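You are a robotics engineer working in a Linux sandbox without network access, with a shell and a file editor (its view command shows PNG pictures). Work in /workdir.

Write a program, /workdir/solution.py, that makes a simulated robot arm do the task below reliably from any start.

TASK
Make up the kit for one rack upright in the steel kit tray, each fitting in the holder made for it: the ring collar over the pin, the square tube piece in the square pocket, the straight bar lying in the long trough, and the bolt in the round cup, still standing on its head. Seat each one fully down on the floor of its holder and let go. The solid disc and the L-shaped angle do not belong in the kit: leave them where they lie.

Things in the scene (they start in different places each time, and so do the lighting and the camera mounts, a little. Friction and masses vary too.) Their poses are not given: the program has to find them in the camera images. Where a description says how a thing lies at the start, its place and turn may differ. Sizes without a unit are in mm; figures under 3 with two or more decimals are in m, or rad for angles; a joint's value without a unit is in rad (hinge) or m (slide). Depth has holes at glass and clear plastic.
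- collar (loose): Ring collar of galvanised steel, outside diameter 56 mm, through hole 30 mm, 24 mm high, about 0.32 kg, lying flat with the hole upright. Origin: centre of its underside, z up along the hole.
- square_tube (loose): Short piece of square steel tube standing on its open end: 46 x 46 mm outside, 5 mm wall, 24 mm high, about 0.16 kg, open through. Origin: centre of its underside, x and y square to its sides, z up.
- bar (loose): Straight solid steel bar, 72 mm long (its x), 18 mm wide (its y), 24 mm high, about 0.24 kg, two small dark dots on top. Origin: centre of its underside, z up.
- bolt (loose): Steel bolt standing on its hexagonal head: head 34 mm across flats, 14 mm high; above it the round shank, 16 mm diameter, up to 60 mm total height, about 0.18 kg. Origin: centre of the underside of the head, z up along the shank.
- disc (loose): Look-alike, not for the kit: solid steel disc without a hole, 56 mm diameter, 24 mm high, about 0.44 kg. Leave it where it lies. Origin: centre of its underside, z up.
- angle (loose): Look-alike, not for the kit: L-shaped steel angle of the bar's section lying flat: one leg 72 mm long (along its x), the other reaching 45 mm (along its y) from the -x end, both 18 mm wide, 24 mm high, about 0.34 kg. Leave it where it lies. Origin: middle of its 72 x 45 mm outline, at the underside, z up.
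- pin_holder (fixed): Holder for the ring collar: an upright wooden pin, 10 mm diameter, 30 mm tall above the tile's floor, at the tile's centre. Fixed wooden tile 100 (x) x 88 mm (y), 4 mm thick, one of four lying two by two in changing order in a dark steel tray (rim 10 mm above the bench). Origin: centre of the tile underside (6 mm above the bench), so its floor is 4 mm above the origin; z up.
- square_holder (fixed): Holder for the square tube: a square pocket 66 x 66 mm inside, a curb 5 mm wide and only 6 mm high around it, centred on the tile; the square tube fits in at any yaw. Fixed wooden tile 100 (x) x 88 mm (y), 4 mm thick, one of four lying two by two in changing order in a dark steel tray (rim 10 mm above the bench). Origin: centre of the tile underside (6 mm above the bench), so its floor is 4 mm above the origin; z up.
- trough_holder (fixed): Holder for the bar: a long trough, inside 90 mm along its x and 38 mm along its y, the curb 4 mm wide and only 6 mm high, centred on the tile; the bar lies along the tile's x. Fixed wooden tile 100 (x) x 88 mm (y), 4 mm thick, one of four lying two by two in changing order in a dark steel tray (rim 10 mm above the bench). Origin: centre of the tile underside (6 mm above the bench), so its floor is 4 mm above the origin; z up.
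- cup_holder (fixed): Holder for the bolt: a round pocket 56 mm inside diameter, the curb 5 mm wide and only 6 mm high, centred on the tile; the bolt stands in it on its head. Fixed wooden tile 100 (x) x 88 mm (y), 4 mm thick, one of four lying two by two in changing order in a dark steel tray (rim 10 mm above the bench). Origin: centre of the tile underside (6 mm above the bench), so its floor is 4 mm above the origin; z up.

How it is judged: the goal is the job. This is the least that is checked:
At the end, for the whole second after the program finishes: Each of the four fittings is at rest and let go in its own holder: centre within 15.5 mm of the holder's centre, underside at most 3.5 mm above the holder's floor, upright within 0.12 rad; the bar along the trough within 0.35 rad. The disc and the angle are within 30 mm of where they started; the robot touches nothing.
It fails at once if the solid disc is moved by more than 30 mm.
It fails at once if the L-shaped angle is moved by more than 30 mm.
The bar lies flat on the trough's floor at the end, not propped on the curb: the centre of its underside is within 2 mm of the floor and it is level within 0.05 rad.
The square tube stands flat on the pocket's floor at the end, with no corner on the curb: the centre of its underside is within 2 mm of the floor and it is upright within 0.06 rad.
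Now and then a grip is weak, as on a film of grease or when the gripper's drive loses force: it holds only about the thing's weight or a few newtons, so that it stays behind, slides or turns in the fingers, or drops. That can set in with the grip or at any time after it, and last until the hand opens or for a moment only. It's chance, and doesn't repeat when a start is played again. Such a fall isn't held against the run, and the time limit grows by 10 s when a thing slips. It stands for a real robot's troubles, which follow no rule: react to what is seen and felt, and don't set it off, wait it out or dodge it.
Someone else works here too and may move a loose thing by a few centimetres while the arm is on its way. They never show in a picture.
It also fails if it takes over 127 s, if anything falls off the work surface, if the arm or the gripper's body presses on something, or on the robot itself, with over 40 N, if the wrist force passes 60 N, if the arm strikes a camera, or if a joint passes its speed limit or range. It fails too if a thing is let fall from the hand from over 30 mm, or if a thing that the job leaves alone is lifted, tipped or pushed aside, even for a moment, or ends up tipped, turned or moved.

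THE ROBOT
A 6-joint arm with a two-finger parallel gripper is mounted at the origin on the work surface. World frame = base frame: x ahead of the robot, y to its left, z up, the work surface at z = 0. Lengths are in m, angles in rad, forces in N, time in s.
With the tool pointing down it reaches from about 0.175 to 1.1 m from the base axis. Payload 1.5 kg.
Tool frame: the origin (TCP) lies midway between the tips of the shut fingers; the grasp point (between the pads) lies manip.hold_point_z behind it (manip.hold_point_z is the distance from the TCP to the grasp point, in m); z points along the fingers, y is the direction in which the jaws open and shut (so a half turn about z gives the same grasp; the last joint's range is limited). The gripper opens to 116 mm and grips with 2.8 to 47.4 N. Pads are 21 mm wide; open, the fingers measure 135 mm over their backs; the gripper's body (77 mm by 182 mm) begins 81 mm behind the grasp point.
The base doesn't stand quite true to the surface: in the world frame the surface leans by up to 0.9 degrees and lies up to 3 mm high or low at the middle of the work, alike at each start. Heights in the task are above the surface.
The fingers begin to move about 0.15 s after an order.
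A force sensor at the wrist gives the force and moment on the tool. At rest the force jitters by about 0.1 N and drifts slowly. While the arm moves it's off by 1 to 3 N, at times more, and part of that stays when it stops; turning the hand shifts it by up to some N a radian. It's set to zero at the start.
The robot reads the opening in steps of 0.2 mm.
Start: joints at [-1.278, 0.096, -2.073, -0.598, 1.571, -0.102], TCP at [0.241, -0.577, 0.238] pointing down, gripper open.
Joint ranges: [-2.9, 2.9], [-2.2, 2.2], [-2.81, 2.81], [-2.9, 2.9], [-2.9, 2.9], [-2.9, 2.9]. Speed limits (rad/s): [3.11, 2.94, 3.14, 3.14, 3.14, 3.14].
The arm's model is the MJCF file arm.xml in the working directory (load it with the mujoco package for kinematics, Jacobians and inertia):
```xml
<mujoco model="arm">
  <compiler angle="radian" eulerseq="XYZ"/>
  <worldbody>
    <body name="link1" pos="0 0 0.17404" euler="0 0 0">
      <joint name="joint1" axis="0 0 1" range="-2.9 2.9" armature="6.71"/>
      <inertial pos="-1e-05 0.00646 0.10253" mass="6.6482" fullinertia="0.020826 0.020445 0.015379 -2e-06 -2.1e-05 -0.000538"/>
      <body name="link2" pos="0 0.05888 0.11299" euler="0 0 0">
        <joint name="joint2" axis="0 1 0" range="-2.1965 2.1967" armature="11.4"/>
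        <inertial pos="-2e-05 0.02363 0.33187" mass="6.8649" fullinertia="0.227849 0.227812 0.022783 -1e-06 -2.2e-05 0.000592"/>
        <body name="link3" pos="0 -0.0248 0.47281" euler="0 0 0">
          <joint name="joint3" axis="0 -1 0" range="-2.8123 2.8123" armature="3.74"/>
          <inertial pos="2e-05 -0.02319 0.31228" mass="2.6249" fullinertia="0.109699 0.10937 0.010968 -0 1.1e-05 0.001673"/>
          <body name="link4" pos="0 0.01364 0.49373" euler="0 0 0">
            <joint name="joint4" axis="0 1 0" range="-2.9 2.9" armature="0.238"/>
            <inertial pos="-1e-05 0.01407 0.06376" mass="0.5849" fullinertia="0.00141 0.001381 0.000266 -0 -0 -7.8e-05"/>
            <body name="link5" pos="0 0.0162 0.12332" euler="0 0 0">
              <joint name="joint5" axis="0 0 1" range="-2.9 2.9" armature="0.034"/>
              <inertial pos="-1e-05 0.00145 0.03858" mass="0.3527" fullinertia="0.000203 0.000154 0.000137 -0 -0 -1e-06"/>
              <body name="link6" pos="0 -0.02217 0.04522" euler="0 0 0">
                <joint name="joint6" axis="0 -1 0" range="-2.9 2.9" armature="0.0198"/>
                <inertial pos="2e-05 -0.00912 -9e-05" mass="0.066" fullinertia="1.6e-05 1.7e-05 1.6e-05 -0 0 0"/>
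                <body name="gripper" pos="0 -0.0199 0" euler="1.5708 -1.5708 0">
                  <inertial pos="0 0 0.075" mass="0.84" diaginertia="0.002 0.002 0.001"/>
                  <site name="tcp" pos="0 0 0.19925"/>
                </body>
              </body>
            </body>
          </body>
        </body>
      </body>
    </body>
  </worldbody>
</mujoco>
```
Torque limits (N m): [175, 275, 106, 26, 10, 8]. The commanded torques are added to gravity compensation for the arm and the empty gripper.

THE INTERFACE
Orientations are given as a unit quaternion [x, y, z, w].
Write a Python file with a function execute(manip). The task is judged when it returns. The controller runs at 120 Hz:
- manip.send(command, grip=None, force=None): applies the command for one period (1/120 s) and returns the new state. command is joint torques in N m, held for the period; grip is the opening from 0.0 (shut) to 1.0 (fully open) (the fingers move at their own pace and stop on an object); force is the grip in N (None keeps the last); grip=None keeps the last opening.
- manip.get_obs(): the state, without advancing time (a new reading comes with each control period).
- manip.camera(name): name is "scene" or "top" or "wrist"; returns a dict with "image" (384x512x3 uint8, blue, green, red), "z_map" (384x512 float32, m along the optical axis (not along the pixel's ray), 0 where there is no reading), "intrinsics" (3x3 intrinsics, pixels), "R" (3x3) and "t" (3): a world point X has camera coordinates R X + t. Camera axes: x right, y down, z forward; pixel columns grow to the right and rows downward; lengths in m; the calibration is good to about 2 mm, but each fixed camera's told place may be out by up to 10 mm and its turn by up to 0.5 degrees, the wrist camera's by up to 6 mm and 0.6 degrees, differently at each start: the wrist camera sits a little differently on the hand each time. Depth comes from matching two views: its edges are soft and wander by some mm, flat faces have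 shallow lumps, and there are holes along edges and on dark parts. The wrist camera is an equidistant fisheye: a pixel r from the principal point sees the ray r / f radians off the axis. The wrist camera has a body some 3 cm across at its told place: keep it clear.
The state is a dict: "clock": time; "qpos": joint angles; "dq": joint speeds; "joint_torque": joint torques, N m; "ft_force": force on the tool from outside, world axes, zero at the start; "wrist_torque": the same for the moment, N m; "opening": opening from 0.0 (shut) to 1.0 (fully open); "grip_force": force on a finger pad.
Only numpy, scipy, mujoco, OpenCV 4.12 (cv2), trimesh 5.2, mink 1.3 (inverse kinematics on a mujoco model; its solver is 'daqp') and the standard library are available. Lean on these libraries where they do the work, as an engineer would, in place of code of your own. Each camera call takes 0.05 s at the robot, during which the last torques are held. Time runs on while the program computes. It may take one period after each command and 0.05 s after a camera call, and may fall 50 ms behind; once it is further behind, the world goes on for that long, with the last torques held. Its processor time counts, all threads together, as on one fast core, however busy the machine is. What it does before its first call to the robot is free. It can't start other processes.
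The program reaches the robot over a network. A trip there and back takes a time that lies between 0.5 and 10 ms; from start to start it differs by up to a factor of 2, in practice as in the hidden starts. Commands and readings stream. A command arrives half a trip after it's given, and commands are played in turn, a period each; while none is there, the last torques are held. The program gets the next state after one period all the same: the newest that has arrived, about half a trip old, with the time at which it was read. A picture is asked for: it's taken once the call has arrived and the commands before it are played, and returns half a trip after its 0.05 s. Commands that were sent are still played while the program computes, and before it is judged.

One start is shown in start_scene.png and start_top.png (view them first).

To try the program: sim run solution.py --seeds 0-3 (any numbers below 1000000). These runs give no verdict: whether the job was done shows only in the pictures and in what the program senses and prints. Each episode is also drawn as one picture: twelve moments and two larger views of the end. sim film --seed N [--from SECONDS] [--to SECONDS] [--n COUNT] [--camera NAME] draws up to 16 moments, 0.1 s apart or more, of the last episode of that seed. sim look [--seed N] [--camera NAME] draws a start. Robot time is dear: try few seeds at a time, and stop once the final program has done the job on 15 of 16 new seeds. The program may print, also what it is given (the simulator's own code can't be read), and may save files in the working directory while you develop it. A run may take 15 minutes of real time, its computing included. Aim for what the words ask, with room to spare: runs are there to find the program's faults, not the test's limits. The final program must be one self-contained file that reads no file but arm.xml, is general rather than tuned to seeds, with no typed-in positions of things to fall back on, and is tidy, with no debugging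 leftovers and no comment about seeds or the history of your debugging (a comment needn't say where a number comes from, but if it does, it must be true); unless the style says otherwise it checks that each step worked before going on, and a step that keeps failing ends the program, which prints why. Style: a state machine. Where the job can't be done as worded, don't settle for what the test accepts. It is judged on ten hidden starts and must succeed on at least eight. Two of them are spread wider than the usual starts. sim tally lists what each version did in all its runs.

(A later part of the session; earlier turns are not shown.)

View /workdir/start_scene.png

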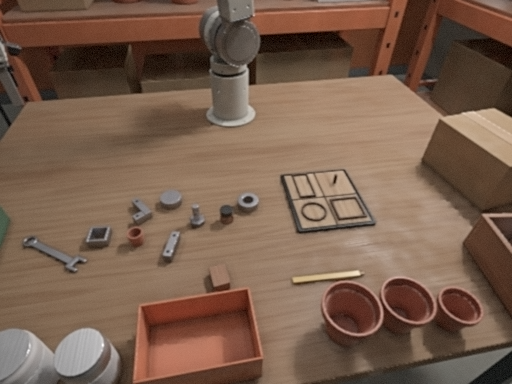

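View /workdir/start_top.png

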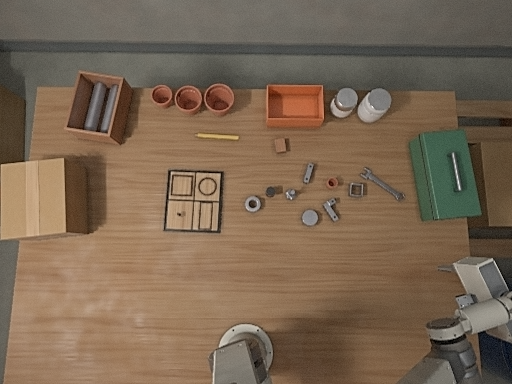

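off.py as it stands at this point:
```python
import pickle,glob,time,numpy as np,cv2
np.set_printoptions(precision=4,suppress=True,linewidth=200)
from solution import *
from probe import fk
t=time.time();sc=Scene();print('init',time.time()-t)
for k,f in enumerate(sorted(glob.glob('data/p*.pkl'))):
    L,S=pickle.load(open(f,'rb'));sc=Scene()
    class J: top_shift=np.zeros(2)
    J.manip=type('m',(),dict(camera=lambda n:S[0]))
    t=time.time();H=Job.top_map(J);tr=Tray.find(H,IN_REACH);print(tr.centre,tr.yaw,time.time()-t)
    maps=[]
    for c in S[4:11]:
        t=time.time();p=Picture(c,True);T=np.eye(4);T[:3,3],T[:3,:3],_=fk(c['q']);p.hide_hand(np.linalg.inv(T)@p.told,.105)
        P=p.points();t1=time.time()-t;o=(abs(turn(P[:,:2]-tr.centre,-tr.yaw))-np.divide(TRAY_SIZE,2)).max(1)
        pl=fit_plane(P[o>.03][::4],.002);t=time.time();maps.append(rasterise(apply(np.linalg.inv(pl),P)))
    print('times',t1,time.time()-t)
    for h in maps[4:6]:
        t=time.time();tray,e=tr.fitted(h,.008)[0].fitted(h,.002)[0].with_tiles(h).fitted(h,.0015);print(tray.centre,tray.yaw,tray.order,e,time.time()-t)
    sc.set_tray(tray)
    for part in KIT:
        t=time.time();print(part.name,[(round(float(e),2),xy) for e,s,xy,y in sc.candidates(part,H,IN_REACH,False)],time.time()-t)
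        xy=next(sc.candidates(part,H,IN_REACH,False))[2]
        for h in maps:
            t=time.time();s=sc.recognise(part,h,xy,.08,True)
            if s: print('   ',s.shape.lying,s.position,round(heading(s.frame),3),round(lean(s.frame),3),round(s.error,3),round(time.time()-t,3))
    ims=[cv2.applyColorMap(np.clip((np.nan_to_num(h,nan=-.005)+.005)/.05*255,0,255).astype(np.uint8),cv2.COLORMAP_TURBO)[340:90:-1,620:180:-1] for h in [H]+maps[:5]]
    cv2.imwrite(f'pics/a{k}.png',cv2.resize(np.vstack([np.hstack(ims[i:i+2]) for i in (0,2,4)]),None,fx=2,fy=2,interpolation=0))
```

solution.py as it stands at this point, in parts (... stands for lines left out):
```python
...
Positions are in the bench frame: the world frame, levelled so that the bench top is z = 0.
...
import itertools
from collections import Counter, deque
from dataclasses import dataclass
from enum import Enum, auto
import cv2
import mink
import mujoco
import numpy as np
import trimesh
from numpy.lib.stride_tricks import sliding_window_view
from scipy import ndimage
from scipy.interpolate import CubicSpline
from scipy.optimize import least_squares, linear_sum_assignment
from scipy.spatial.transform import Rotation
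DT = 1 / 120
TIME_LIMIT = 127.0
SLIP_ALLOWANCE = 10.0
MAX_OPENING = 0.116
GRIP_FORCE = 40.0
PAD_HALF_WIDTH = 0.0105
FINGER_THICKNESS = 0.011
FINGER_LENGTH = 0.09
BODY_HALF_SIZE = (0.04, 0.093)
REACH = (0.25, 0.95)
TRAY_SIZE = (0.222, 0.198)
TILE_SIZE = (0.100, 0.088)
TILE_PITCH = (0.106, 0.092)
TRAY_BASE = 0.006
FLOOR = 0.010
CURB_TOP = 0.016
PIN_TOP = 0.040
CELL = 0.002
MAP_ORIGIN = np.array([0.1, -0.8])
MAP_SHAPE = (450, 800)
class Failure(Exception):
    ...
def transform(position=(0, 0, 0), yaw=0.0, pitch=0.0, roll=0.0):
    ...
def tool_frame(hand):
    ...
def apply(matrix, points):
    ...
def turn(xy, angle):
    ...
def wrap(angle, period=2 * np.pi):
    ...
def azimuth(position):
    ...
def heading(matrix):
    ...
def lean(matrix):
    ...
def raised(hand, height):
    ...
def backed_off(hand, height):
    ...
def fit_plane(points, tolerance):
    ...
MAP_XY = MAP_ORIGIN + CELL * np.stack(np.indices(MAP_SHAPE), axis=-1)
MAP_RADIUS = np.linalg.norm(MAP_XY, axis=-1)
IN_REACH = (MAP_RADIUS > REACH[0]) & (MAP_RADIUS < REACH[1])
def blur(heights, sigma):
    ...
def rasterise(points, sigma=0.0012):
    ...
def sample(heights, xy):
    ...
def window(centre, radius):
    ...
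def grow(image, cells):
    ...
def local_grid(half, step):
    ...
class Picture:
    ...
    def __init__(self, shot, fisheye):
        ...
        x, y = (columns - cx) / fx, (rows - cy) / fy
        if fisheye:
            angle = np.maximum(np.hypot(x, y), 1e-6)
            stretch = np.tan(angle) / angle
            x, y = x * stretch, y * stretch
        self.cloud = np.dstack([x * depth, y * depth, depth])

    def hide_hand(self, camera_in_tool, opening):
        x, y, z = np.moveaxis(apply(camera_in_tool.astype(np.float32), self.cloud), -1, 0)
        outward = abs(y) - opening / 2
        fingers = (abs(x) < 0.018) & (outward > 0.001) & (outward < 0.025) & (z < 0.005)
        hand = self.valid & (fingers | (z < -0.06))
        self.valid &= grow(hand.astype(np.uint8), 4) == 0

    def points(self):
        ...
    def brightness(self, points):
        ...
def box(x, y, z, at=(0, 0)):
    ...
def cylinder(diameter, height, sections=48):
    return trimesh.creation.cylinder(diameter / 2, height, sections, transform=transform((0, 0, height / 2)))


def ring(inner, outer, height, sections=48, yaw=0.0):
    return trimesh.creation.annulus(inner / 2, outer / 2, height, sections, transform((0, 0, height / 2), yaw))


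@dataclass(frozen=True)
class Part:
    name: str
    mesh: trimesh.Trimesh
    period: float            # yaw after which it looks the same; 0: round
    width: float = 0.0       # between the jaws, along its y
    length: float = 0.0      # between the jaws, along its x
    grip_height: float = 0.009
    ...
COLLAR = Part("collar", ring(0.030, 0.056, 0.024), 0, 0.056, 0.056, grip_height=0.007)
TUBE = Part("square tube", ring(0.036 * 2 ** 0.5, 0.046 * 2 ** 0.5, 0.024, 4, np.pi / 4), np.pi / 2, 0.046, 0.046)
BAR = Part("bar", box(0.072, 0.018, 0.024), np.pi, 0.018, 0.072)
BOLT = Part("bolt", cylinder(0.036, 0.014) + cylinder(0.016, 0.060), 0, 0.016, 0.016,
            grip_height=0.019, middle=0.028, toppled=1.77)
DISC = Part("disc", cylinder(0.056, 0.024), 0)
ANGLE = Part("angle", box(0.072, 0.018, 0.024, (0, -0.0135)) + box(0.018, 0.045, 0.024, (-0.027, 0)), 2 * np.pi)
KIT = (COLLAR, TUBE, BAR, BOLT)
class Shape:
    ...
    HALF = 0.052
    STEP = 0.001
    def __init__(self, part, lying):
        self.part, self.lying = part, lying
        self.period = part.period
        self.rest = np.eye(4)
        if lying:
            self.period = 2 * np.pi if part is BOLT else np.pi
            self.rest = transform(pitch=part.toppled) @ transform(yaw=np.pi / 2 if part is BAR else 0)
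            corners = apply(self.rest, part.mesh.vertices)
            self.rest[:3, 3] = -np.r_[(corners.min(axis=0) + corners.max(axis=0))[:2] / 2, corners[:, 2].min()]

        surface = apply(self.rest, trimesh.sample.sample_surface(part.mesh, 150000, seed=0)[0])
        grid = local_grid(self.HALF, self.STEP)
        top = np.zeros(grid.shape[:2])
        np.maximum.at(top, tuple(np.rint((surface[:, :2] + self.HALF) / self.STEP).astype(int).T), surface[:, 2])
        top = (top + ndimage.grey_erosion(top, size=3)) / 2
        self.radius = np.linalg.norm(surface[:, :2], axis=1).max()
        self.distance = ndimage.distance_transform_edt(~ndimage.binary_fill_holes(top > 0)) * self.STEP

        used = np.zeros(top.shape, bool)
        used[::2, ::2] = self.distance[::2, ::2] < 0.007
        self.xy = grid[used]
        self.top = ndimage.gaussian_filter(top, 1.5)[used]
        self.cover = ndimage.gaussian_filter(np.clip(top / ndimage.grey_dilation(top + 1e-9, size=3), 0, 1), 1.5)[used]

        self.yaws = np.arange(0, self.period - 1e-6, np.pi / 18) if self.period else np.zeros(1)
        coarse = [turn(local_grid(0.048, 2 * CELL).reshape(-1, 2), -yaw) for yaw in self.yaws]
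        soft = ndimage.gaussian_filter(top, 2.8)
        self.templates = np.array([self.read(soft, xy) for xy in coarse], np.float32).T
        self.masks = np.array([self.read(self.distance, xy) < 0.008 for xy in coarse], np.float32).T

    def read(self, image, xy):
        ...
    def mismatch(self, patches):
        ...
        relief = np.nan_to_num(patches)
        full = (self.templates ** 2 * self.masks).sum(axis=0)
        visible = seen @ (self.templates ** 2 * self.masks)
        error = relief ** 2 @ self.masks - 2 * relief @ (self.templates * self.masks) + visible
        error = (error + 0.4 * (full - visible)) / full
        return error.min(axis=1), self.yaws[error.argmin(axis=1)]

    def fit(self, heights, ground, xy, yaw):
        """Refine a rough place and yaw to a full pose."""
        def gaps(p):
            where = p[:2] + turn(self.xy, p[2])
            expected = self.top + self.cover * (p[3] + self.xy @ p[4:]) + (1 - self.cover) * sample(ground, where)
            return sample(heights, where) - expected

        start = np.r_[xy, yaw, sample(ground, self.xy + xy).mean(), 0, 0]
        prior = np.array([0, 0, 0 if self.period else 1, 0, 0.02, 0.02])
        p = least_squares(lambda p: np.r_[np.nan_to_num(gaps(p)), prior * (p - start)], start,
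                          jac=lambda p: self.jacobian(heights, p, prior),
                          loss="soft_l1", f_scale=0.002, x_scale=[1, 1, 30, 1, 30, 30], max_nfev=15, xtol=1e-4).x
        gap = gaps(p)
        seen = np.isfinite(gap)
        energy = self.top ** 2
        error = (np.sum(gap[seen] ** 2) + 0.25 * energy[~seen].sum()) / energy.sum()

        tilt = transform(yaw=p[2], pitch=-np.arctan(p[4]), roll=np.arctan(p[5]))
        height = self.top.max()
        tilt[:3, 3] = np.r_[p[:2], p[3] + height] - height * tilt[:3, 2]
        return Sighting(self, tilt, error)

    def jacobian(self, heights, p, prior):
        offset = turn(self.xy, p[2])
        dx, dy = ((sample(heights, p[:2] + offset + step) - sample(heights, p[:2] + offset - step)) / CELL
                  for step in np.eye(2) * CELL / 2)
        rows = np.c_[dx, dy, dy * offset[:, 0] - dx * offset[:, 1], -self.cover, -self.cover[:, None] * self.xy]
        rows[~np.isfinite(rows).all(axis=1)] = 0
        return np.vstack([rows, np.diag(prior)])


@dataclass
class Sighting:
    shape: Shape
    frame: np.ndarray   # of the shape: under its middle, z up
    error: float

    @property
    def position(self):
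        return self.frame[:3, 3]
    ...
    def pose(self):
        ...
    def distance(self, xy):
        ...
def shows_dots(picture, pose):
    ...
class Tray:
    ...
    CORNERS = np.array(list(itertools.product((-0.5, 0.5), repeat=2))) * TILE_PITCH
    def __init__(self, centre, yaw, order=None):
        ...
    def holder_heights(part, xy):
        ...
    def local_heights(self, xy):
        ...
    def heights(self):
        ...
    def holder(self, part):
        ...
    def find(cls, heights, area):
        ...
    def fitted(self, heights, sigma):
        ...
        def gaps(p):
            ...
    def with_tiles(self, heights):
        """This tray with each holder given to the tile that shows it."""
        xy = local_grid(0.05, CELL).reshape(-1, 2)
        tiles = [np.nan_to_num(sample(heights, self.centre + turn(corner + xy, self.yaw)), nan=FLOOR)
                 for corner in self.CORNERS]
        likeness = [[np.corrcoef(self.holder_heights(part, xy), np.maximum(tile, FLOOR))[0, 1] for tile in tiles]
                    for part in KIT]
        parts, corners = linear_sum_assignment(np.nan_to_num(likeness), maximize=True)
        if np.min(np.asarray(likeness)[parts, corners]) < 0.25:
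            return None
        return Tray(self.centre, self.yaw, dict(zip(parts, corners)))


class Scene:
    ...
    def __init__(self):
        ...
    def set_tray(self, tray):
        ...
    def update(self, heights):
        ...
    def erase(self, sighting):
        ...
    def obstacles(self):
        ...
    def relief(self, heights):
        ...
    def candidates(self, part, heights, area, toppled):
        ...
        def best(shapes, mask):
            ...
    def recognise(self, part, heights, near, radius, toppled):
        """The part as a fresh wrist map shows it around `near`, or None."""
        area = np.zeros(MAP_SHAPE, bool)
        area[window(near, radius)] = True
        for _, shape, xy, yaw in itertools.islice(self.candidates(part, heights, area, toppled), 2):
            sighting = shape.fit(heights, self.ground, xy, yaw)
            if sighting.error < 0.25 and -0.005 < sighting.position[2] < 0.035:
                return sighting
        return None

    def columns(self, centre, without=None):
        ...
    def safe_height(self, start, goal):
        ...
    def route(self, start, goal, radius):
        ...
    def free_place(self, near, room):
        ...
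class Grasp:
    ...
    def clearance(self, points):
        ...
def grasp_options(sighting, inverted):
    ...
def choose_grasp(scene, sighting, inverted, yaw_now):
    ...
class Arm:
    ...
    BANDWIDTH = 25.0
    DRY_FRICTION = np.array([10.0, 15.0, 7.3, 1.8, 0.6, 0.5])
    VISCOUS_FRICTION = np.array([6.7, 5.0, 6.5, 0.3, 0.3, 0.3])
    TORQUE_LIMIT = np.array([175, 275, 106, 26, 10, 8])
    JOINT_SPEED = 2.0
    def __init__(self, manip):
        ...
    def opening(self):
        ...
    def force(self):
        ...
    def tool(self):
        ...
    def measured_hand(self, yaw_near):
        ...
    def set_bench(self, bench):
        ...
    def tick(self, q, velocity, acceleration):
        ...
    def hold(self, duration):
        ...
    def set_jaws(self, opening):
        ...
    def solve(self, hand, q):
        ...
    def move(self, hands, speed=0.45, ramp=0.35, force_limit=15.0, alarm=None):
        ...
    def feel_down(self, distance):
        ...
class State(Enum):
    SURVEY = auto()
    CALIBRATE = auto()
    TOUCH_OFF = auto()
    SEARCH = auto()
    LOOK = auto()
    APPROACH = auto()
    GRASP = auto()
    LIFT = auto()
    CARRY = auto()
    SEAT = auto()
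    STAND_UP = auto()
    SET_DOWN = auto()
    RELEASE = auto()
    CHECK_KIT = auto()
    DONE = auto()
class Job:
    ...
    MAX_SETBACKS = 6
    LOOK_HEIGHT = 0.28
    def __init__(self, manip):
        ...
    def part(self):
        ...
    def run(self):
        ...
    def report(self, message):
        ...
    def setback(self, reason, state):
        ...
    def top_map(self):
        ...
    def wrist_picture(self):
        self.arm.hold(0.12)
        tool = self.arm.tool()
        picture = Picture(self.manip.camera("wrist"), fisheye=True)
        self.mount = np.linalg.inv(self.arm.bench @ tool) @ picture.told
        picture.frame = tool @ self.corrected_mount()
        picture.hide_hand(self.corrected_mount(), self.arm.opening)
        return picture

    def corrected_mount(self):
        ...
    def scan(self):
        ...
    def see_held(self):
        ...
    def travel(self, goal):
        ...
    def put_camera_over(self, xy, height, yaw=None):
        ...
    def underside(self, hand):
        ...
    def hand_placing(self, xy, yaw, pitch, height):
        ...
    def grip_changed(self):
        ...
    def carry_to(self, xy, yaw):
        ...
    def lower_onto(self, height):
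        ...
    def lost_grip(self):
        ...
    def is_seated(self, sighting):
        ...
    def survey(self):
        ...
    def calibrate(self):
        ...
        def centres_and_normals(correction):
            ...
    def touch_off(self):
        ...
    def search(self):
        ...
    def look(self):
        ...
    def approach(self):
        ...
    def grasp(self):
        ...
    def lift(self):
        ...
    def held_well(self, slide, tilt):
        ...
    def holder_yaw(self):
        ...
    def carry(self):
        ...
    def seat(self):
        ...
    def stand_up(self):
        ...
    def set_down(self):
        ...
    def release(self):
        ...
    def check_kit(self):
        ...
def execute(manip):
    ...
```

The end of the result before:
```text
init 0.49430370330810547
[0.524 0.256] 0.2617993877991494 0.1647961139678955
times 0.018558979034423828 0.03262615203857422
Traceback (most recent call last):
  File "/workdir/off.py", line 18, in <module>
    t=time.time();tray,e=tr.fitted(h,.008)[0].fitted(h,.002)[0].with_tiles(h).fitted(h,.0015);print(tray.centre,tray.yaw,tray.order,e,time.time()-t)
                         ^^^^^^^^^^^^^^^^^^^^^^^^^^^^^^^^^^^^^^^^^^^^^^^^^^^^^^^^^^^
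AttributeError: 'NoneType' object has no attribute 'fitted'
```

```bash
cd /workdir; sed -i 's|^    for h in maps\[4:6\]:|    for h in maps[4:6]:\n        a,e=tr.fitted(h,.008);print(a.centre,a.yaw,e);a,e=a.fitted(h,.002);print(a.centre,a.yaw,e,np.nanmedian(h[window(a.centre,.05)]))|' off.py; OMP_NUM_THREADS=1 python off.py 2>&1 | head -5
```

```text
init 0.4592771530151367
[0.524 0.256] 0.2617993877991494 0.2333536148071289
times 0.020946502685546875 0.027718067169189453
[0.5278 0.2463] 0.2769976636739249 0.0010412801999306071
[0.5282 0.246 ] 0.2752460319970432 0.0015200550358670268 0.010117991
```

```bash
cd /workdir; sed 's|^        parts, corners = linear_sum|        print(np.round(likeness,2))\n&|; s/< 0.25:$/< -1:/' solution.py > /tmp/solution.py; cp off.py probe.py /tmp; OMP_NUM_THREADS=1 python /tmp/off.py 2>&1
```

View /workdir/pics/a0.png

```text
init 0.42124152183532715
[0.524 0.256] 0.2617993877991494 0.1370854377746582
times 0.012291193008422852 0.0239715576171875
[0.5278 0.2463] 0.2769976636739249 0.0010412801999306071
[0.5282 0.246 ] 0.2752460319970432 0.0015200550358670268 0.010117991
[[ 0.18 -0.05 -0.05 -0.05]
 [ 0.09 -0.09  0.89 -0.08]
 [-0.04  0.79 -0.08  0.04]
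 [-0.04  0.04 -0.09  0.85]]
[0.5282 0.246 ] 0.2719589828052262 {np.int64(0): np.int64(0), np.int64(1): np.int64(2), np.int64(2): np.int64(1), np.int64(3): np.int64(3)} 0.0011335668005844819 0.07706212997436523
[0.5273 0.245 ] 0.29608281710109524 0.0010974777828639626
[0.5284 0.2452] 0.27969696086146106 0.001654835389041699 0.010128976
[[ 0.25 -0.04 -0.05 -0.03]
 [ 0.14 -0.06  0.92 -0.09]
 [-0.05  0.74 -0.08  0.02]
 [-0.04 -0.   -0.11  0.85]]
[0.5284 0.2453] 0.2763127618459195 {np.int64(0): np.int64(0), np.int64(1): np.int64(2), np.int64(2): np.int64(1), np.int64(3): np.int64(3)} 0.001271198356610765 0.09322381019592285
collar [(0.12, array([0.524, 0.076]))] 0.23058772087097168
    False [0.5235 0.0727 0.    ] 0.0 0.004 0.2 0.031
    False [ 0.5238  0.0694 -0.0006] 0.0 0.027 0.067 0.025
    False [ 0.5238  0.0681 -0.0008] -0.0 0.026 0.068 0.028
    False [ 0.5214  0.0611 -0.0002] 0.0 0.011 0.052 0.026
    False [ 0.5251  0.0672 -0.0004] -0.0 0.02 0.06 0.026
    False [ 0.525   0.0671 -0.0006] -0.0 0.025 0.073 0.028
    False [0.533  0.0647 0.    ] 0.0 0.003 0.032 0.026
square tube [(0.21, array([ 0.396, -0.236]))] 0.16741728782653809
bar [(0.07, array([ 0.548, -0.056])), (0.4, array([ 0.824, -0.204])), (0.41, array([ 0.824, -0.144])), (0.42, array([ 0.828, -0.112])), (0.47, array([0.832, 0.212]))] 0.35274624824523926
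    False [ 0.5455 -0.0648 -0.0001] 1.178 0.086 0.054 0.033
    False [ 0.5457 -0.065   0.0011] 1.15 0.074 0.035 0.03
    False [ 0.5457 -0.0651  0.0011] 1.178 0.061 0.033 0.031
    False [ 0.5546 -0.0782  0.0027] 1.155 0.539 0.054 0.028
    False [ 0.5567 -0.0682  0.0008] 1.204 0.385 0.041 0.032
    False [ 0.5621 -0.0689  0.0033] 1.218 0.705 0.074 0.029
bolt [(0.1, array([ 0.504, -0.252])), (0.34, array([ 0.536, -0.188])), (0.52, array([0.86 , 0.312]))] 0.2757899761199951
    False [ 0.5024 -0.2595  0.    ] 0.0 0.095 0.074 0.024
    False [ 0.5008 -0.2614  0.0003] 0.0 0.137 0.069 0.025
    False [ 0.5048 -0.2584  0.0003] 0.0 0.071 0.06 0.026
    False [ 0.5619 -0.1952  0.006 ] 0.0 0.493 0.17 0.023
[0.548 0.18 ] 2.8797932657906435 0.15499496459960938
times 0.012787580490112305 0.019159555435180664
[0.5306 0.1773] 2.8857829594291373 0.0009435416182559868
[0.5311 0.1777] 2.8904569735539933 0.0014839631555352917 0.010130856
[[-0.04 -0.05  0.8  -0.05]
 [-0.11  0.87 -0.03 -0.08]
 [ 0.8  -0.08 -0.04  0.02]
 [ 0.09 -0.09 -0.01  0.83]]
[0.5314 0.1775] 2.8916194708716954 {np.int64(0): np.int64(2), np.int64(1): np.int64(1), np.int64(2): np.int64(0), np.int64(3): np.int64(3)} 0.0011515126826883138 0.11703824996948242
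[0.5308 0.1778] 2.8776321828313143 0.0011337740924032213
[0.5314 0.178 ] 2.8840236499905227 0.0016740746522231089 0.010098124
[[-0.04 -0.05  0.86 -0.03]
 [-0.1   0.9  -0.03 -0.1 ]
 [ 0.86 -0.09 -0.03  0.02]
 [ 0.08 -0.12 -0.03  0.85]]
[0.5317 0.1779] 2.8888765608676787 {np.int64(0): np.int64(2), np.int64(1): np.int64(1), np.int64(2): np.int64(0), np.int64(3): np.int64(3)} 0.0013079698843776607 0.17588067054748535
collar [(0.09, array([ 0.508, -0.016]))] 0.3047637939453125
    False [ 0.4901 -0.0172 -0.0002] -0.0 0.036 0.1 0.034
    False [ 0.4906 -0.0181 -0.0001] -0.0 0.011 0.051 0.032
    False [ 0.5069 -0.0268 -0.0001] 0.0 0.015 0.043 0.034
    False [ 0.5126 -0.0312  0.0008] -0.0 0.008 0.028 0.033
    False [ 0.5053 -0.0298 -0.0006] -0.0 0.033 0.111 0.032
square tube [(0.24, array([ 0.588, -0.212])), (0.36, array([ 0.12 , -0.704]))] 0.2109084129333496
    False [ 0.5703 -0.2059  0.0026] 0.983 0.072 0.094 0.04
    True [ 0.4875 -0.2535 -0.0011] 0.35 0.477 0.233 0.039
    True [ 0.4959 -0.2612 -0.0017] -0.037 0.245 0.19 0.038
bar [(0.08, array([ 0.48, -0.2 ])), (0.3, array([ 0.88 , -0.076])), (0.36, array([ 0.284, -0.716])), (0.37, array([ 0.28 , -0.744])), (0.38, array([ 0.836, -0.128])), (0.39, array([ 0.84 , -0.156])), (0.4, array([ 0.84 , -0.212])), (0.41, array([ 0.416, -0.144])), (0.44, array([ 0.84 , -0.184])), (0.56, array([0.652, 0.16 ]))] 0.3973085880279541
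    False [ 0.4597 -0.1983  0.0002] 0.656 0.216 0.069 0.05
    False [ 0.4621 -0.2031  0.0006] 0.655 0.047 0.053 0.045
    False [ 0.4596 -0.2045  0.0066] 0.679 0.261 0.183 0.043
    False [ 0.4665 -0.2054 -0.    ] 0.667 0.019 0.065 0.045
    False [ 0.4567 -0.2073  0.0005] 0.645 0.172 0.202 0.043
bolt [(0.08, array([ 0.684, -0.016])), (0.39, array([0.848, 0.196])), (0.42, array([0.872, 0.3  ])), (0.52, array([ 0.844, -0.236])), (0.54, array([ 0.816, -0.08 ]))] 0.37486815452575684
    False [ 0.6616 -0.0091 -0.0009] 0.0 0.161 0.1 0.035
    False [ 0.661  -0.0181  0.0006] 0.0 0.09 0.082 0.036
    False [ 0.6623 -0.0128  0.0015] 0.0 0.075 0.071 0.03
    False [ 0.6816 -0.0192  0.001 ] -0.0 0.224 0.085 0.03
    False [ 0.664 -0.016  0.   ] 0.0 0.0 0.113 0.031
    False [ 0.664 -0.016  0.   ] 0.0 0.0 0.136 0.026
```

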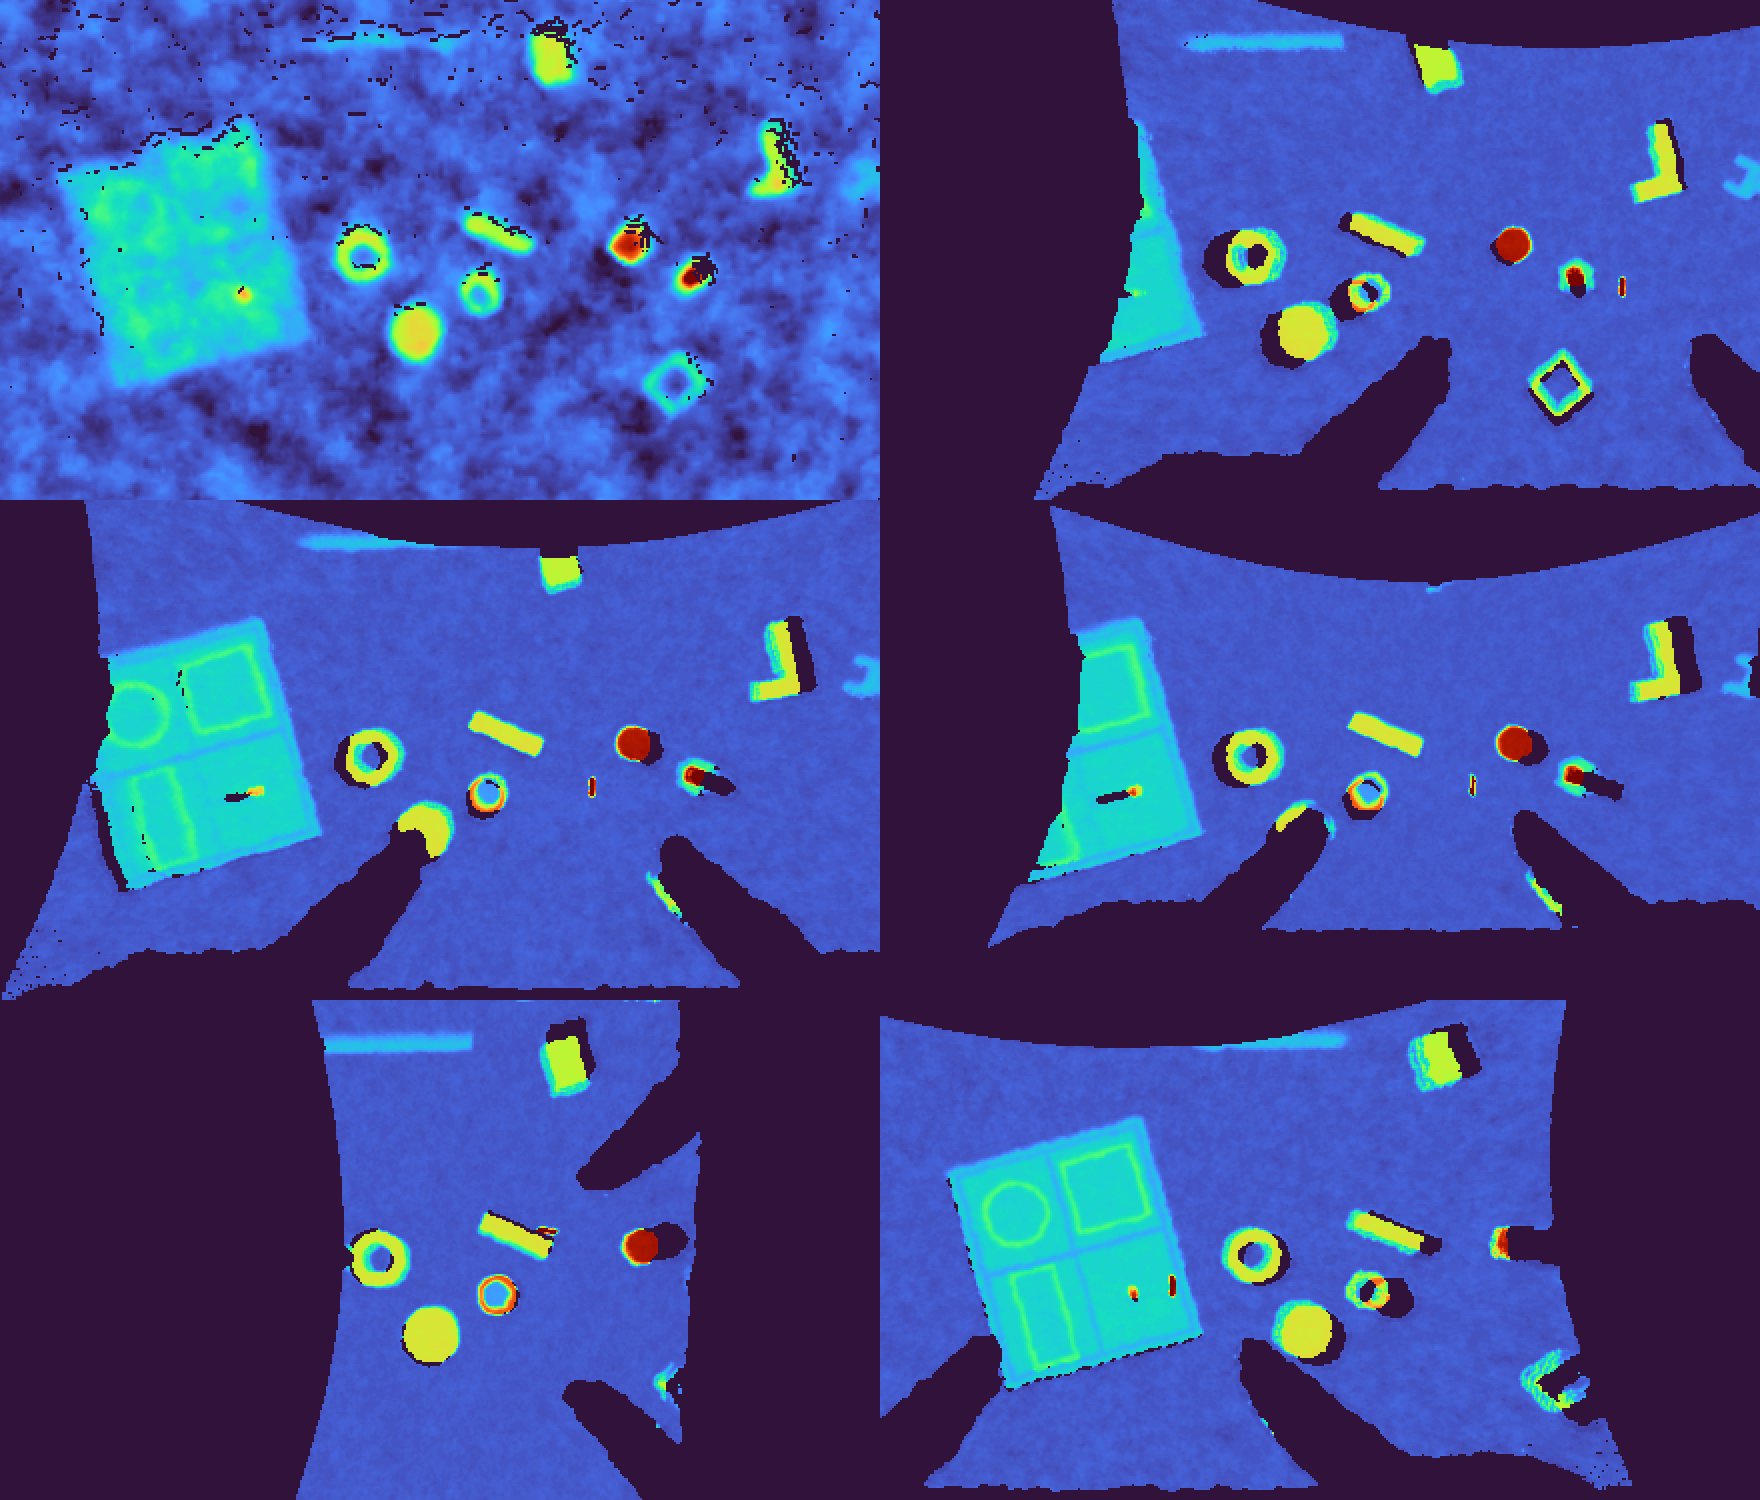

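```bash
cd /workdir; python - <<'E'
s=open('solution.py').read()
a=s.index('    def fit(self, heights, ground');b=s.index('@dataclass\nclass Sighting')
s=s[:a]+'''    def fit(self, heights, ground, xy, yaw):
        """Refine a rough place and yaw to a full pose: the outline gives the place, the top faces the tilt."""
        start = np.r_[xy, yaw, sample(ground, self.xy + xy).mean()]

        def gaps(p):
            where = p[:2] + turn(self.xy, p[2])
            return sample(heights, where) - self.top - self.cover * p[3] - (1 - self.cover) * sample(ground, where)

        def jacobian(change):
            p = start + change
            offset = turn(self.xy, p[2])
            dx, dy = ((sample(heights, p[:2] + offset + step) - sample(heights, p[:2] + offset - step)) / CELL
                      for step in np.eye(2) * CELL / 2)
            rows = np.c_[dx, dy, (dy * offset[:, 0] - dx * offset[:, 1]) * (self.period > 0), -self.cover]
            return np.where(np.isfinite(rows).all(axis=1, keepdims=True), rows, 0)

        p = start + least_squares(lambda change: np.nan_to_num(gaps(start + change)), np.zeros(4), jacobian,
                                  loss="soft_l1", f_scale=0.003, x_scale=[0.002, 0.002, 0.06, 0.004],
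                                  max_nfev=20, ftol=1e-4).x
        gap = gaps(p)
        seen = np.isfinite(gap)
        design = np.c_[np.ones(len(gap)), self.xy]
        faces = seen & self.flat
        plane = least_squares(lambda q: np.r_[design[faces] @ q - gap[faces], np.tile(0.006 * q[1:], 50)], np.zeros(3),
                              loss="soft_l1", f_scale=0.0007, x_scale=[0.003, 0.1, 0.1], ftol=1e-4).x
        gap -= self.cover * (design @ plane)
        energy = self.top ** 2
        error = (np.sum(gap[seen] ** 2) + 0.25 * energy[~seen].sum()) / energy.sum()

        frame = transform(yaw=p[2], pitch=-np.arctan(plane[1]), roll=np.arctan(plane[2]))
        frame[:3, 3] = np.r_[p[:2], p[3] + plane[0] + 0.018] - 0.018 * frame[:3, 2]
        return Sighting(self, frame, error)


'''+s[b:]
s=s.replace('''        self.cover = ndimage.gaussian_filter(np.clip(top / ndimage.grey_dilation(top + 1e-9, size=3), 0, 1), 1.5)[used]
''','''        self.cover = ndimage.gaussian_filter((solid + 0.0 + ndimage.binary_erosion(solid)) / 2, 1.5)[used]
        self.flat = (self.cover > 0.8) & (ndimage.gaussian_gradient_magnitude(top, 1.5)[used] < 0.0018)
''')
s=s.replace('''        top = (top + ndimage.grey_erosion''','''        solid = top > 0
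        top = (top + ndimage.grey_erosion''').replace("binary_fill_holes(top > 0)","binary_fill_holes(solid)")
s=s.replace("def hide_hand(self, camera_in_tool, opening):","def hide_hand(self, camera_in_tool, opening, margin):").replace("(outward > 0.001) & (outward < 0.025) & (z < 0.005)","(outward > -margin) & (outward < 0.025) & (z < 0.004 + margin)").replace("(abs(x) < 0.018)","(abs(x) < 0.015 + margin)")
s=s.replace("picture.hide_hand(self.corrected_mount(), self.arm.opening)","picture.hide_hand(self.corrected_mount(), self.arm.opening, 0.01 if self.held is None else 0.0015)")
s=s.replace('''        tiles = [np.nan_to_num(sample(heights, self.centre + turn(corner + xy, self.yaw)), nan=FLOOR)
                 for corner in self.CORNERS]
        likeness = [[np.corrcoef(self.holder_heights(part, xy), np.maximum(tile, FLOOR))[0, 1] for tile in tiles]
                    for part in KIT]
''','''        tiles = [np.nan_to_num(sample(heights, self.centre + turn(corner + xy, self.yaw)), nan=FLOOR)
                 for corner in self.CORNERS]
        likeness = [[np.corrcoef(self.holder_heights(part, xy), np.clip(tile, FLOOR, CURB_TOP))[0, 1] for tile in tiles]
                    for part in KIT]
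''').replace("[parts, corners]) < 0.25","[parts, corners]) < 0.2")
s=s.replace("if sighting.error < 0.25 and -0.005","if sighting.error < 0.2 and lean(sighting.frame) < 0.45 and -0.005")
open('solution.py','w').write(s)
E
sed -i 's/p.told,.105)/p.told,.116,.01)/' off.py; OMP_NUM_THREADS=1 python off.py
cat > dev.py <<'E'
import sys,time,pickle,numpy as np,traceback
sys.path.insert(0,'/workdir')
import solution as S
np.set_printoptions(precision=4,suppress=True,linewidth=200)
class Rec:
    def __init__(s,m): s.m=m;s.log=[];s.shots=[];s.job=None;s.st=''
    def get_obs(s): return s.m.get_obs()
    def send(s,t,grip=None,force=None):
        o=s.m.send(t,grip=grip,force=force)
        s.log.append(np.r_[o['clock'],s.job.arm.reference,o['qpos'],o['dq'],t,o['ft_force'],o['opening']*.116,o['grip_force'],o['wrist_torque']]);return o
    def camera(s,n):
        c=s.m.camera(n);j=s.job
        s.shots.append(dict(c,name=n,t_=j.arm.state['clock'],st=s.st,tool=j.arm.tool(),bench=j.arm.bench.copy(),shift=j.mount_shift.copy(),turn=j.mount_turn.copy(),held=j.held,opening=j.arm.opening,part=j.todo[0].name if j.todo else None,tray=j.scene.tray and (j.scene.tray.centre,j.scene.tray.yaw,j.scene.tray.order)));return c
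def setup(manip,cls=S.Job):
    S.cv2.setNumThreads(1)
    r=Rec(manip);job=cls(r);r.job=job;r.ev=[]
    def ev(*a): r.ev.append(f"{job.arm.state['clock']:6.2f} "+' '.join(str(x) for x in a))
    for st in S.State:
        n=st.name.lower()
        if hasattr(job,n):
            def w(f=getattr(job,n),n=n):
                r.st=n;ev(n.upper(),job.todo[0].name if job.todo else '',job.arm.hand);return f()
            setattr(job,n,w)
    fit=S.Shape.fit
    def f2(self,*a):
        s=fit(self,*a);ev('    fit',self.part.name,'lying' if self.lying else '',s.position,'yaw %.3f lean %.3f err %.3f'%(S.heading(s.frame),S.lean(s.frame),s.error),'rel',s.position[:2]-job.scene.tray.holder(self.part));return s
    S.Shape.fit=f2
    mv=job.arm.move
    def m2(*a,**k):
        ok=mv(*a,**k)
        if not ok: ev('    stopped',job.arm.hand,job.arm.force,'under',None if job.held is None else round(job.underside(job.arm.hand),4))
        return ok
    job.arm.move=m2
    rp=job.report
    job.report=lambda m:(ev('##',m),rp(m))
    return r,job
def finish(r,job):
    try: job.run();job.report('complete')
    except Exception: print(traceback.format_exc())
    job.arm.hold(.3)
    tag=int(time.time()*100)%10**8
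    print('tag',tag,'mount',job.mount_shift,job.mount_turn,'bench',job.arm.bench[:3,2],job.arm.bench[2,3])
    open(f'data/r{tag}.txt','w').write('\n'.join(r.ev)+'\n')
    pickle.dump((np.array(r.log),r.shots),open(f'data/r{tag}.pkl','wb'))
def execute(manip): finish(*setup(manip))
E
time sim run dev.py --seeds 1; cat data/r*.txt
```

```text
init 0.6202297210693359
[0.524 0.256] 0.2617993877991494 0.22392725944519043
times 0.01764082908630371 0.02521491050720215
[0.5277 0.2462] 0.2716135803551872 0.0010213267772336836
[0.5282 0.246 ] 0.2749691078681638 0.0014916285736979646 0.010119033
[0.5282 0.246 ] 0.2719658088944121 {np.int64(0): np.int64(0), np.int64(1): np.int64(2), np.int64(2): np.int64(1), np.int64(3): np.int64(3)} 0.0010904135108198078 0.13339614868164062
[0.5275 0.2453] 0.28158989040720767 0.0010908480584415335
[0.5279 0.2453] 0.28003605563548045 0.0016172762043911216 0.010127159
[0.5286 0.2454] 0.27525663093350466 {np.int64(0): np.int64(0), np.int64(1): np.int64(2), np.int64(2): np.int64(1), np.int64(3): np.int64(3)} 0.001254476552111836 0.15016961097717285
collar [(0.12, array([0.524, 0.076]))] 0.23738408088684082
    False [ 0.5235  0.0717 -0.0001] 0.006 0.014 0.165 0.024
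    False [ 0.5239  0.069  -0.0003] 0.0 0.018 0.067 0.029
    False [ 0.5238  0.0685 -0.0002] -0.11 0.014 0.074 0.031
    False [ 0.5215  0.0611 -0.0003] 0.0 0.004 0.052 0.035
    False [ 0.5253  0.0672 -0.0001] 0.0 0.009 0.06 0.037
    False [ 0.525   0.0673 -0.0003] -0.0 0.016 0.073 0.036
    False [ 0.533   0.0646 -0.0001] 0.0 0.004 0.032 0.039
square tube [(0.21, array([ 0.396, -0.236]))] 0.1859416961669922
bar [(0.07, array([ 0.548, -0.056])), (0.4, array([ 0.824, -0.204])), (0.41, array([ 0.824, -0.144])), (0.42, array([ 0.828, -0.112])), (0.47, array([0.832, 0.212]))] 0.355865478515625
    False [ 0.5455 -0.0634  0.0002] 1.176 0.127 0.046 0.033
    False [ 0.5467 -0.0654  0.0005] 1.152 0.036 0.037 0.026
    False [ 0.5466 -0.0654  0.0005] 1.177 0.023 0.035 0.026
    False [ 0.5461 -0.0747  0.0001] 1.158 0.116 0.039 0.027
    False [ 0.5508 -0.0651 -0.0002] 1.21 0.089 0.044 0.031
    False [ 0.552  -0.0651 -0.0004] 1.228 0.14 0.077 0.034
bolt [(0.1, array([ 0.504, -0.252])), (0.34, array([ 0.536, -0.188])), (0.52, array([0.86 , 0.312]))] 0.3164546489715576
    False [ 0.5047 -0.2547 -0.0004] -0.12 0.051 0.06 0.032
    False [ 0.5043 -0.2552  0.0001] 0.0 0.039 0.07 0.035
    False [ 0.5049 -0.2549 -0.0002] 0.0 0.036 0.061 0.036
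    False [ 0.5376 -0.1835  0.    ] 0.04 0.035 0.171 0.032
[0.548 0.18 ] 2.8797932657906435 0.16025733947753906
times 0.021317720413208008 0.0276949405670166
[0.5306 0.1773] 2.88578397947582 0.0009431793188868899
[0.5311 0.1777] 2.8904708332659768 0.0014837254378944186 0.010130471
[0.5314 0.1775] 2.891618197622746 {np.int64(0): np.int64(2), np.int64(1): np.int64(1), np.int64(2): np.int64(0), np.int64(3): np.int64(3)} 0.0011513133326028053 0.1182246208190918
[0.5308 0.1778] 2.8776321828313143 0.0011337740924032213
[0.5314 0.178 ] 2.8840236499905227 0.0016740746522231089 0.010098124
[0.5317 0.1779] 2.8888765608676787 {np.int64(0): np.int64(2), np.int64(1): np.int64(1), np.int64(2): np.int64(0), np.int64(3): np.int64(3)} 0.0013079698843776607 0.1753394603729248
collar [(0.09, array([ 0.508, -0.016]))] 0.3034060001373291
    False [ 0.4904 -0.0172 -0.    ] 0.0 0.031 0.1 0.04
    False [ 0.4902 -0.0179  0.0001] 0.0 0.009 0.058 0.044
    False [ 0.5067 -0.027  -0.    ] -0.0 0.01 0.043 0.043
    False [ 0.5126 -0.0312  0.0001] -0.0 0.004 0.029 0.045
    False [ 0.5053 -0.0299 -0.0001] -0.117 0.019 0.115 0.036
square tube [(0.24, array([ 0.588, -0.212])), (0.36, array([ 0.12 , -0.704]))] 0.2143688201904297
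    False [ 0.5702 -0.2075  0.0005] 0.979 0.017 0.106 0.037
    True [ 0.5053 -0.2566 -0.004 ] -0.076 0.016 0.185 0.044
bar [(0.08, array([ 0.48, -0.2 ])), (0.3, array([ 0.88 , -0.076])), (0.36, array([ 0.284, -0.716])), (0.37, array([ 0.28 , -0.744])), (0.38, array([ 0.836, -0.128])), (0.39, array([ 0.84 , -0.156])), (0.4, array([ 0.84 , -0.212])), (0.41, array([ 0.416, -0.144])), (0.44, array([ 0.84 , -0.184])), (0.56, array([0.652, 0.16 ]))] 0.4955017566680908
    False [ 0.4608 -0.1997  0.0003] 0.672 0.112 0.046 0.048
    False [ 0.4624 -0.2021  0.0002] 0.653 0.017 0.054 0.036
    False [ 0.4632 -0.2014  0.0012] 0.686 0.042 0.184 0.032
    False [ 0.4684 -0.2078  0.0003] 0.686 0.143 0.069 0.034
bolt [(0.08, array([ 0.684, -0.016])), (0.39, array([0.848, 0.196])), (0.42, array([0.872, 0.3  ])), (0.52, array([ 0.844, -0.236])), (0.54, array([ 0.816, -0.08 ]))] 0.36513495445251465
    False [ 0.6656 -0.0155 -0.0008] -0.0 0.055 0.104 0.035
    False [ 0.6658 -0.0158 -0.0001] -0.0 0.018 0.093 0.03
    False [ 0.6657 -0.0157  0.0003] -0.0 0.027 0.068 0.033
    False [ 0.6703 -0.0192 -0.0001] 0.0 0.015 0.073 0.036
    False [ 0.6636 -0.0151  0.    ] 0.058 0.016 0.1 0.03
    False [ 0.6637 -0.0158  0.0006] 0.178 0.059 0.095 0.023
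seed 1: ran (67.3 s, 0.58 s of it while the program computed)
  peaks (forces smoothed over 0.04 s; joint_speed as a share of its limit): {'wrist_N': 21.43, 'joint_speed': 0.64}
  printed:
      15.2 s  the collar shifted in the fingers
      25.4 s  the collar shifted in the fingers
      35.4 s  the collar shifted in the fingers
      45.5 s  the collar shifted in the fingers
      55.6 s  the collar shifted in the fingers
      65.7 s  the collar shifted in the fingers
    Traceback (most recent call last):
      File "/workdir/dev.py", line 38, in finish
        try: job.run();job.report('complete')
             ~~~~~~~^^
      File "/workdir/solution.py", line 803, in run
        state = getattr(self, state.name.lower())()
      File "/workdir/dev.py", line 22, in w
        r.st=n;ev(n.upper(),job.todo[0].name if job.todo else '',job.arm.hand);return f()
                                                                                      ~^^
      File "/workdir/solution.py", line 1112, in carry
        return self.lost_grip()
               ~~~~~~~~~~~~~~^^
      File "/workdir/solution.py", line 917, in lost_grip
        return self.setback(f"the {self.part.name} shifted in the fingers", State.SET_DOWN)
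               ~~~~~~~~~~~~^^^^^^^^^^^^^^^^^^^^^^^^^^^^^^^^^^^^^^^^^^^^^^^^^^^^^^^^^^^^^^^^
      File "/workdir/solution.py", line 813, in setback
        raise Failure(f"{reason}, {self.MAX_SETBACKS} times")
    solution.Failure: the collar shifted in the fingers, 6 times
    
    tag 21825052 mount [0.0017 0.0045 0.001 ] [-0.0038  0.0023  0.    ] bench [0.009  0.0013 1.    ] 0.0020952928076409805
seed 1 drawn, picture: /workdir/pics/film_3_1.png
1 run
  0.00 SURVEY collar [ 0.2408 -0.5762  0.2377 -1.175   0.0016]
  0.23 CALIBRATE collar [ 0.2408 -0.5762  0.2377 -1.175   0.0016]
  5.18 TOUCH_OFF collar [0.5564 0.193  0.153  1.8984 0.0017]
  8.64     stopped [0.594  0.2096 0.009  0.3401 0.0003] [-12.2971  -2.4378  19.5367] under None
  9.21 SEARCH collar [0.5945 0.21   0.07   0.3395 0.    ]
  9.21 LOOK collar [0.5945 0.21   0.07   0.3395 0.    ]
 10.38     fit collar  [0.5272 0.0625 0.0001] yaw -0.000 lean 0.001 err 0.029 rel [ 0.0348 -0.1191]
 10.38 APPROACH collar [0.4652 0.0296 0.1006 0.3395 0.    ]
 11.38     fit collar  [ 0.5268  0.062  -0.0001] yaw 0.000 lean 0.007 err 0.041 rel [ 0.0344 -0.1197]
 11.38 GRASP collar [0.5272 0.0625 0.0471 0.2618 0.    ]
 12.57 LIFT collar [0.5272 0.0625 0.0071 0.2618 0.    ]
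 13.18     fit collar  [0.5239 0.0614 0.0207] yaw -0.000 lean 0.058 err 0.142 rel [ 0.0315 -0.1202]
 13.18 CARRY collar [0.5272 0.0625 0.0291 0.2618 0.    ]
 14.79     fit collar  [0.4936 0.1818 0.0388] yaw -0.002 lean 0.221 err 0.346 rel [0.0012 0.0002]
 15.15 ## the collar shifted in the fingers
 15.15 SET_DOWN collar [0.4965 0.1832 0.0618 0.2618 0.    ]
 18.62 RELEASE collar [0.5301 0.0756 0.0088 0.2618 0.    ]
 19.66 LOOK collar [0.5301 0.0756 0.0638 0.2618 0.    ]
 20.32     fit collar  [0.5301 0.0756 0.0002] yaw 0.000 lean 0.001 err 0.026 rel [ 0.0377 -0.106 ]
 20.32 APPROACH collar [0.4652 0.0502 0.1006 0.2618 0.    ]
 21.67     fit collar  [ 0.5291  0.0761 -0.    ] yaw 0.000 lean 0.005 err 0.042 rel [ 0.0368 -0.1056]
 21.67 GRASP collar [ 0.5301  0.0756  0.0472 -0.7854  0.    ]
 22.88 LIFT collar [ 0.5301  0.0756  0.0072 -0.7854  0.    ]
 23.48     fit collar  [0.5275 0.078  0.0206] yaw 0.000 lean 0.064 err 0.144 rel [ 0.0351 -0.1036]
 23.48 CARRY collar [ 0.5301  0.0756  0.0292 -0.7854  0.    ]
 25.02     fit collar  [0.4957 0.1784 0.0382] yaw 0.000 lean 0.096 err 0.348 rel [ 0.0033 -0.0032]
 25.38 ## the collar shifted in the fingers
 25.38 SET_DOWN collar [ 0.4959  0.1787  0.0622 -0.7854  0.    ]
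 28.86 RELEASE collar [ 0.5295  0.0711  0.0092 -0.7854  0.    ]
 29.89 LOOK collar [ 0.5295  0.0711  0.0642 -0.7854  0.    ]
 30.55     fit collar  [0.5291 0.0714 0.0001] yaw 0.043 lean 0.004 err 0.026 rel [ 0.0367 -0.1102]
 30.55 APPROACH collar [ 0.475   0.1146  0.1006 -0.7854  0.    ]
 31.71     fit collar  [0.5279 0.072  0.0001] yaw -0.000 lean 0.004 err 0.047 rel [ 0.0356 -0.1096]
 31.71 GRASP collar [ 0.5291  0.0714  0.0471 -0.7427  0.    ]
 32.91 LIFT collar [ 0.5291  0.0714  0.0071 -0.7427  0.    ]
 33.51     fit collar  [0.5266 0.0734 0.021 ] yaw 0.043 lean 0.068 err 0.156 rel [ 0.0342 -0.1082]
 33.51 CARRY collar [ 0.5291  0.0714  0.0291 -0.7427  0.    ]
 35.08     fit collar  [0.4933 0.1801 0.0394] yaw 0.044 lean 0.262 err 0.318 rel [ 0.001  -0.0015]
 35.44 ## the collar shifted in the fingers
 35.44 SET_DOWN collar [ 0.4963  0.1792  0.0619 -0.7427  0.    ]
 38.97 RELEASE collar [ 0.5299  0.0716  0.0089 -0.7427  0.    ]
 40.00 LOOK collar [ 0.5299  0.0716  0.0639 -0.7427  0.    ]
 40.66     fit collar  [0.5301 0.0715 0.0001] yaw -0.000 lean 0.007 err 0.028 rel [ 0.0377 -0.1101]
 40.66 APPROACH collar [ 0.4736  0.1127  0.1006 -0.7427  0.    ]
 41.81     fit collar  [ 0.5294  0.0715 -0.0001] yaw 0.000 lean 0.006 err 0.040 rel [ 0.037  -0.1101]
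 41.81 GRASP collar [ 0.5302  0.0715  0.0471 -0.7854  0.    ]
 43.01 LIFT collar [ 0.5302  0.0715  0.0071 -0.7854  0.    ]
 43.61     fit collar  [0.5277 0.0737 0.0206] yaw 0.002 lean 0.057 err 0.151 rel [ 0.0353 -0.1079]
 43.61 CARRY collar [ 0.5302  0.0715  0.0291 -0.7854  0.    ]
 45.17     fit collar  [0.4971 0.1758 0.0396] yaw 0.004 lean 0.326 err 0.347 rel [ 0.0047 -0.0058]
 45.53 ## the collar shifted in the fingers
 45.53 SET_DOWN collar [ 0.496   0.1789  0.0621 -0.7854  0.    ]
 49.06 RELEASE collar [ 0.5297  0.0713  0.0091 -0.7854  0.    ]
 50.09 LOOK collar [ 0.5297  0.0713  0.0641 -0.7854  0.    ]
 50.75     fit collar  [0.5297 0.0714 0.0001] yaw 0.000 lean 0.006 err 0.025 rel [ 0.0373 -0.1102]
 50.75 APPROACH collar [ 0.4752  0.1148  0.1007 -0.7854  0.    ]
 51.90     fit collar  [ 0.529   0.0714 -0.0001] yaw 0.000 lean 0.007 err 0.038 rel [ 0.0366 -0.1102]
 51.90 GRASP collar [ 0.5297  0.0713  0.0471 -0.7854  0.    ]
 53.11 LIFT collar [ 0.5297  0.0713  0.0071 -0.7854  0.    ]
 53.71     fit collar  [0.5276 0.0734 0.0209] yaw 0.000 lean 0.069 err 0.160 rel [ 0.0352 -0.1082]
 53.71 CARRY collar [ 0.5297  0.0713  0.0291 -0.7854  0.    ]
 55.27     fit collar  [0.4979 0.1813 0.0377] yaw 0.003 lean 0.313 err 0.350 rel [ 0.0055 -0.0003]
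 55.62 ## the collar shifted in the fingers
 55.62 SET_DOWN collar [ 0.4957  0.1791  0.0621 -0.7854  0.    ]
 59.10 RELEASE collar [ 0.5293  0.0715  0.0091 -0.7854  0.    ]
 60.13 LOOK collar [ 0.5293  0.0715  0.0641 -0.7854  0.    ]
 60.79     fit collar  [0.529  0.0712 0.    ] yaw 0.002 lean 0.001 err 0.025 rel [ 0.0366 -0.1104]
 60.79 APPROACH collar [ 0.4748  0.115   0.1006 -0.7854  0.    ]
 61.95     fit collar  [0.528  0.072  0.0001] yaw -0.000 lean 0.002 err 0.045 rel [ 0.0356 -0.1096]
 61.95 GRASP collar [ 0.529   0.0712  0.047  -0.7835  0.    ]
 63.16 LIFT collar [ 0.529   0.0712  0.007  -0.7835  0.    ]
 63.76     fit collar  [0.5271 0.0728 0.021 ] yaw 0.002 lean 0.057 err 0.144 rel [ 0.0347 -0.1088]
 63.76 CARRY collar [ 0.529   0.0712  0.029  -0.7835  0.    ]
 65.33     fit collar  [0.4987 0.1785 0.0391] yaw 0.004 lean 0.285 err 0.364 rel [ 0.0063 -0.0032]
 65.69 ## the collar shifted in the fingers

real	1m45.584s
user	0m0.039s
sys	0m0.010s
```

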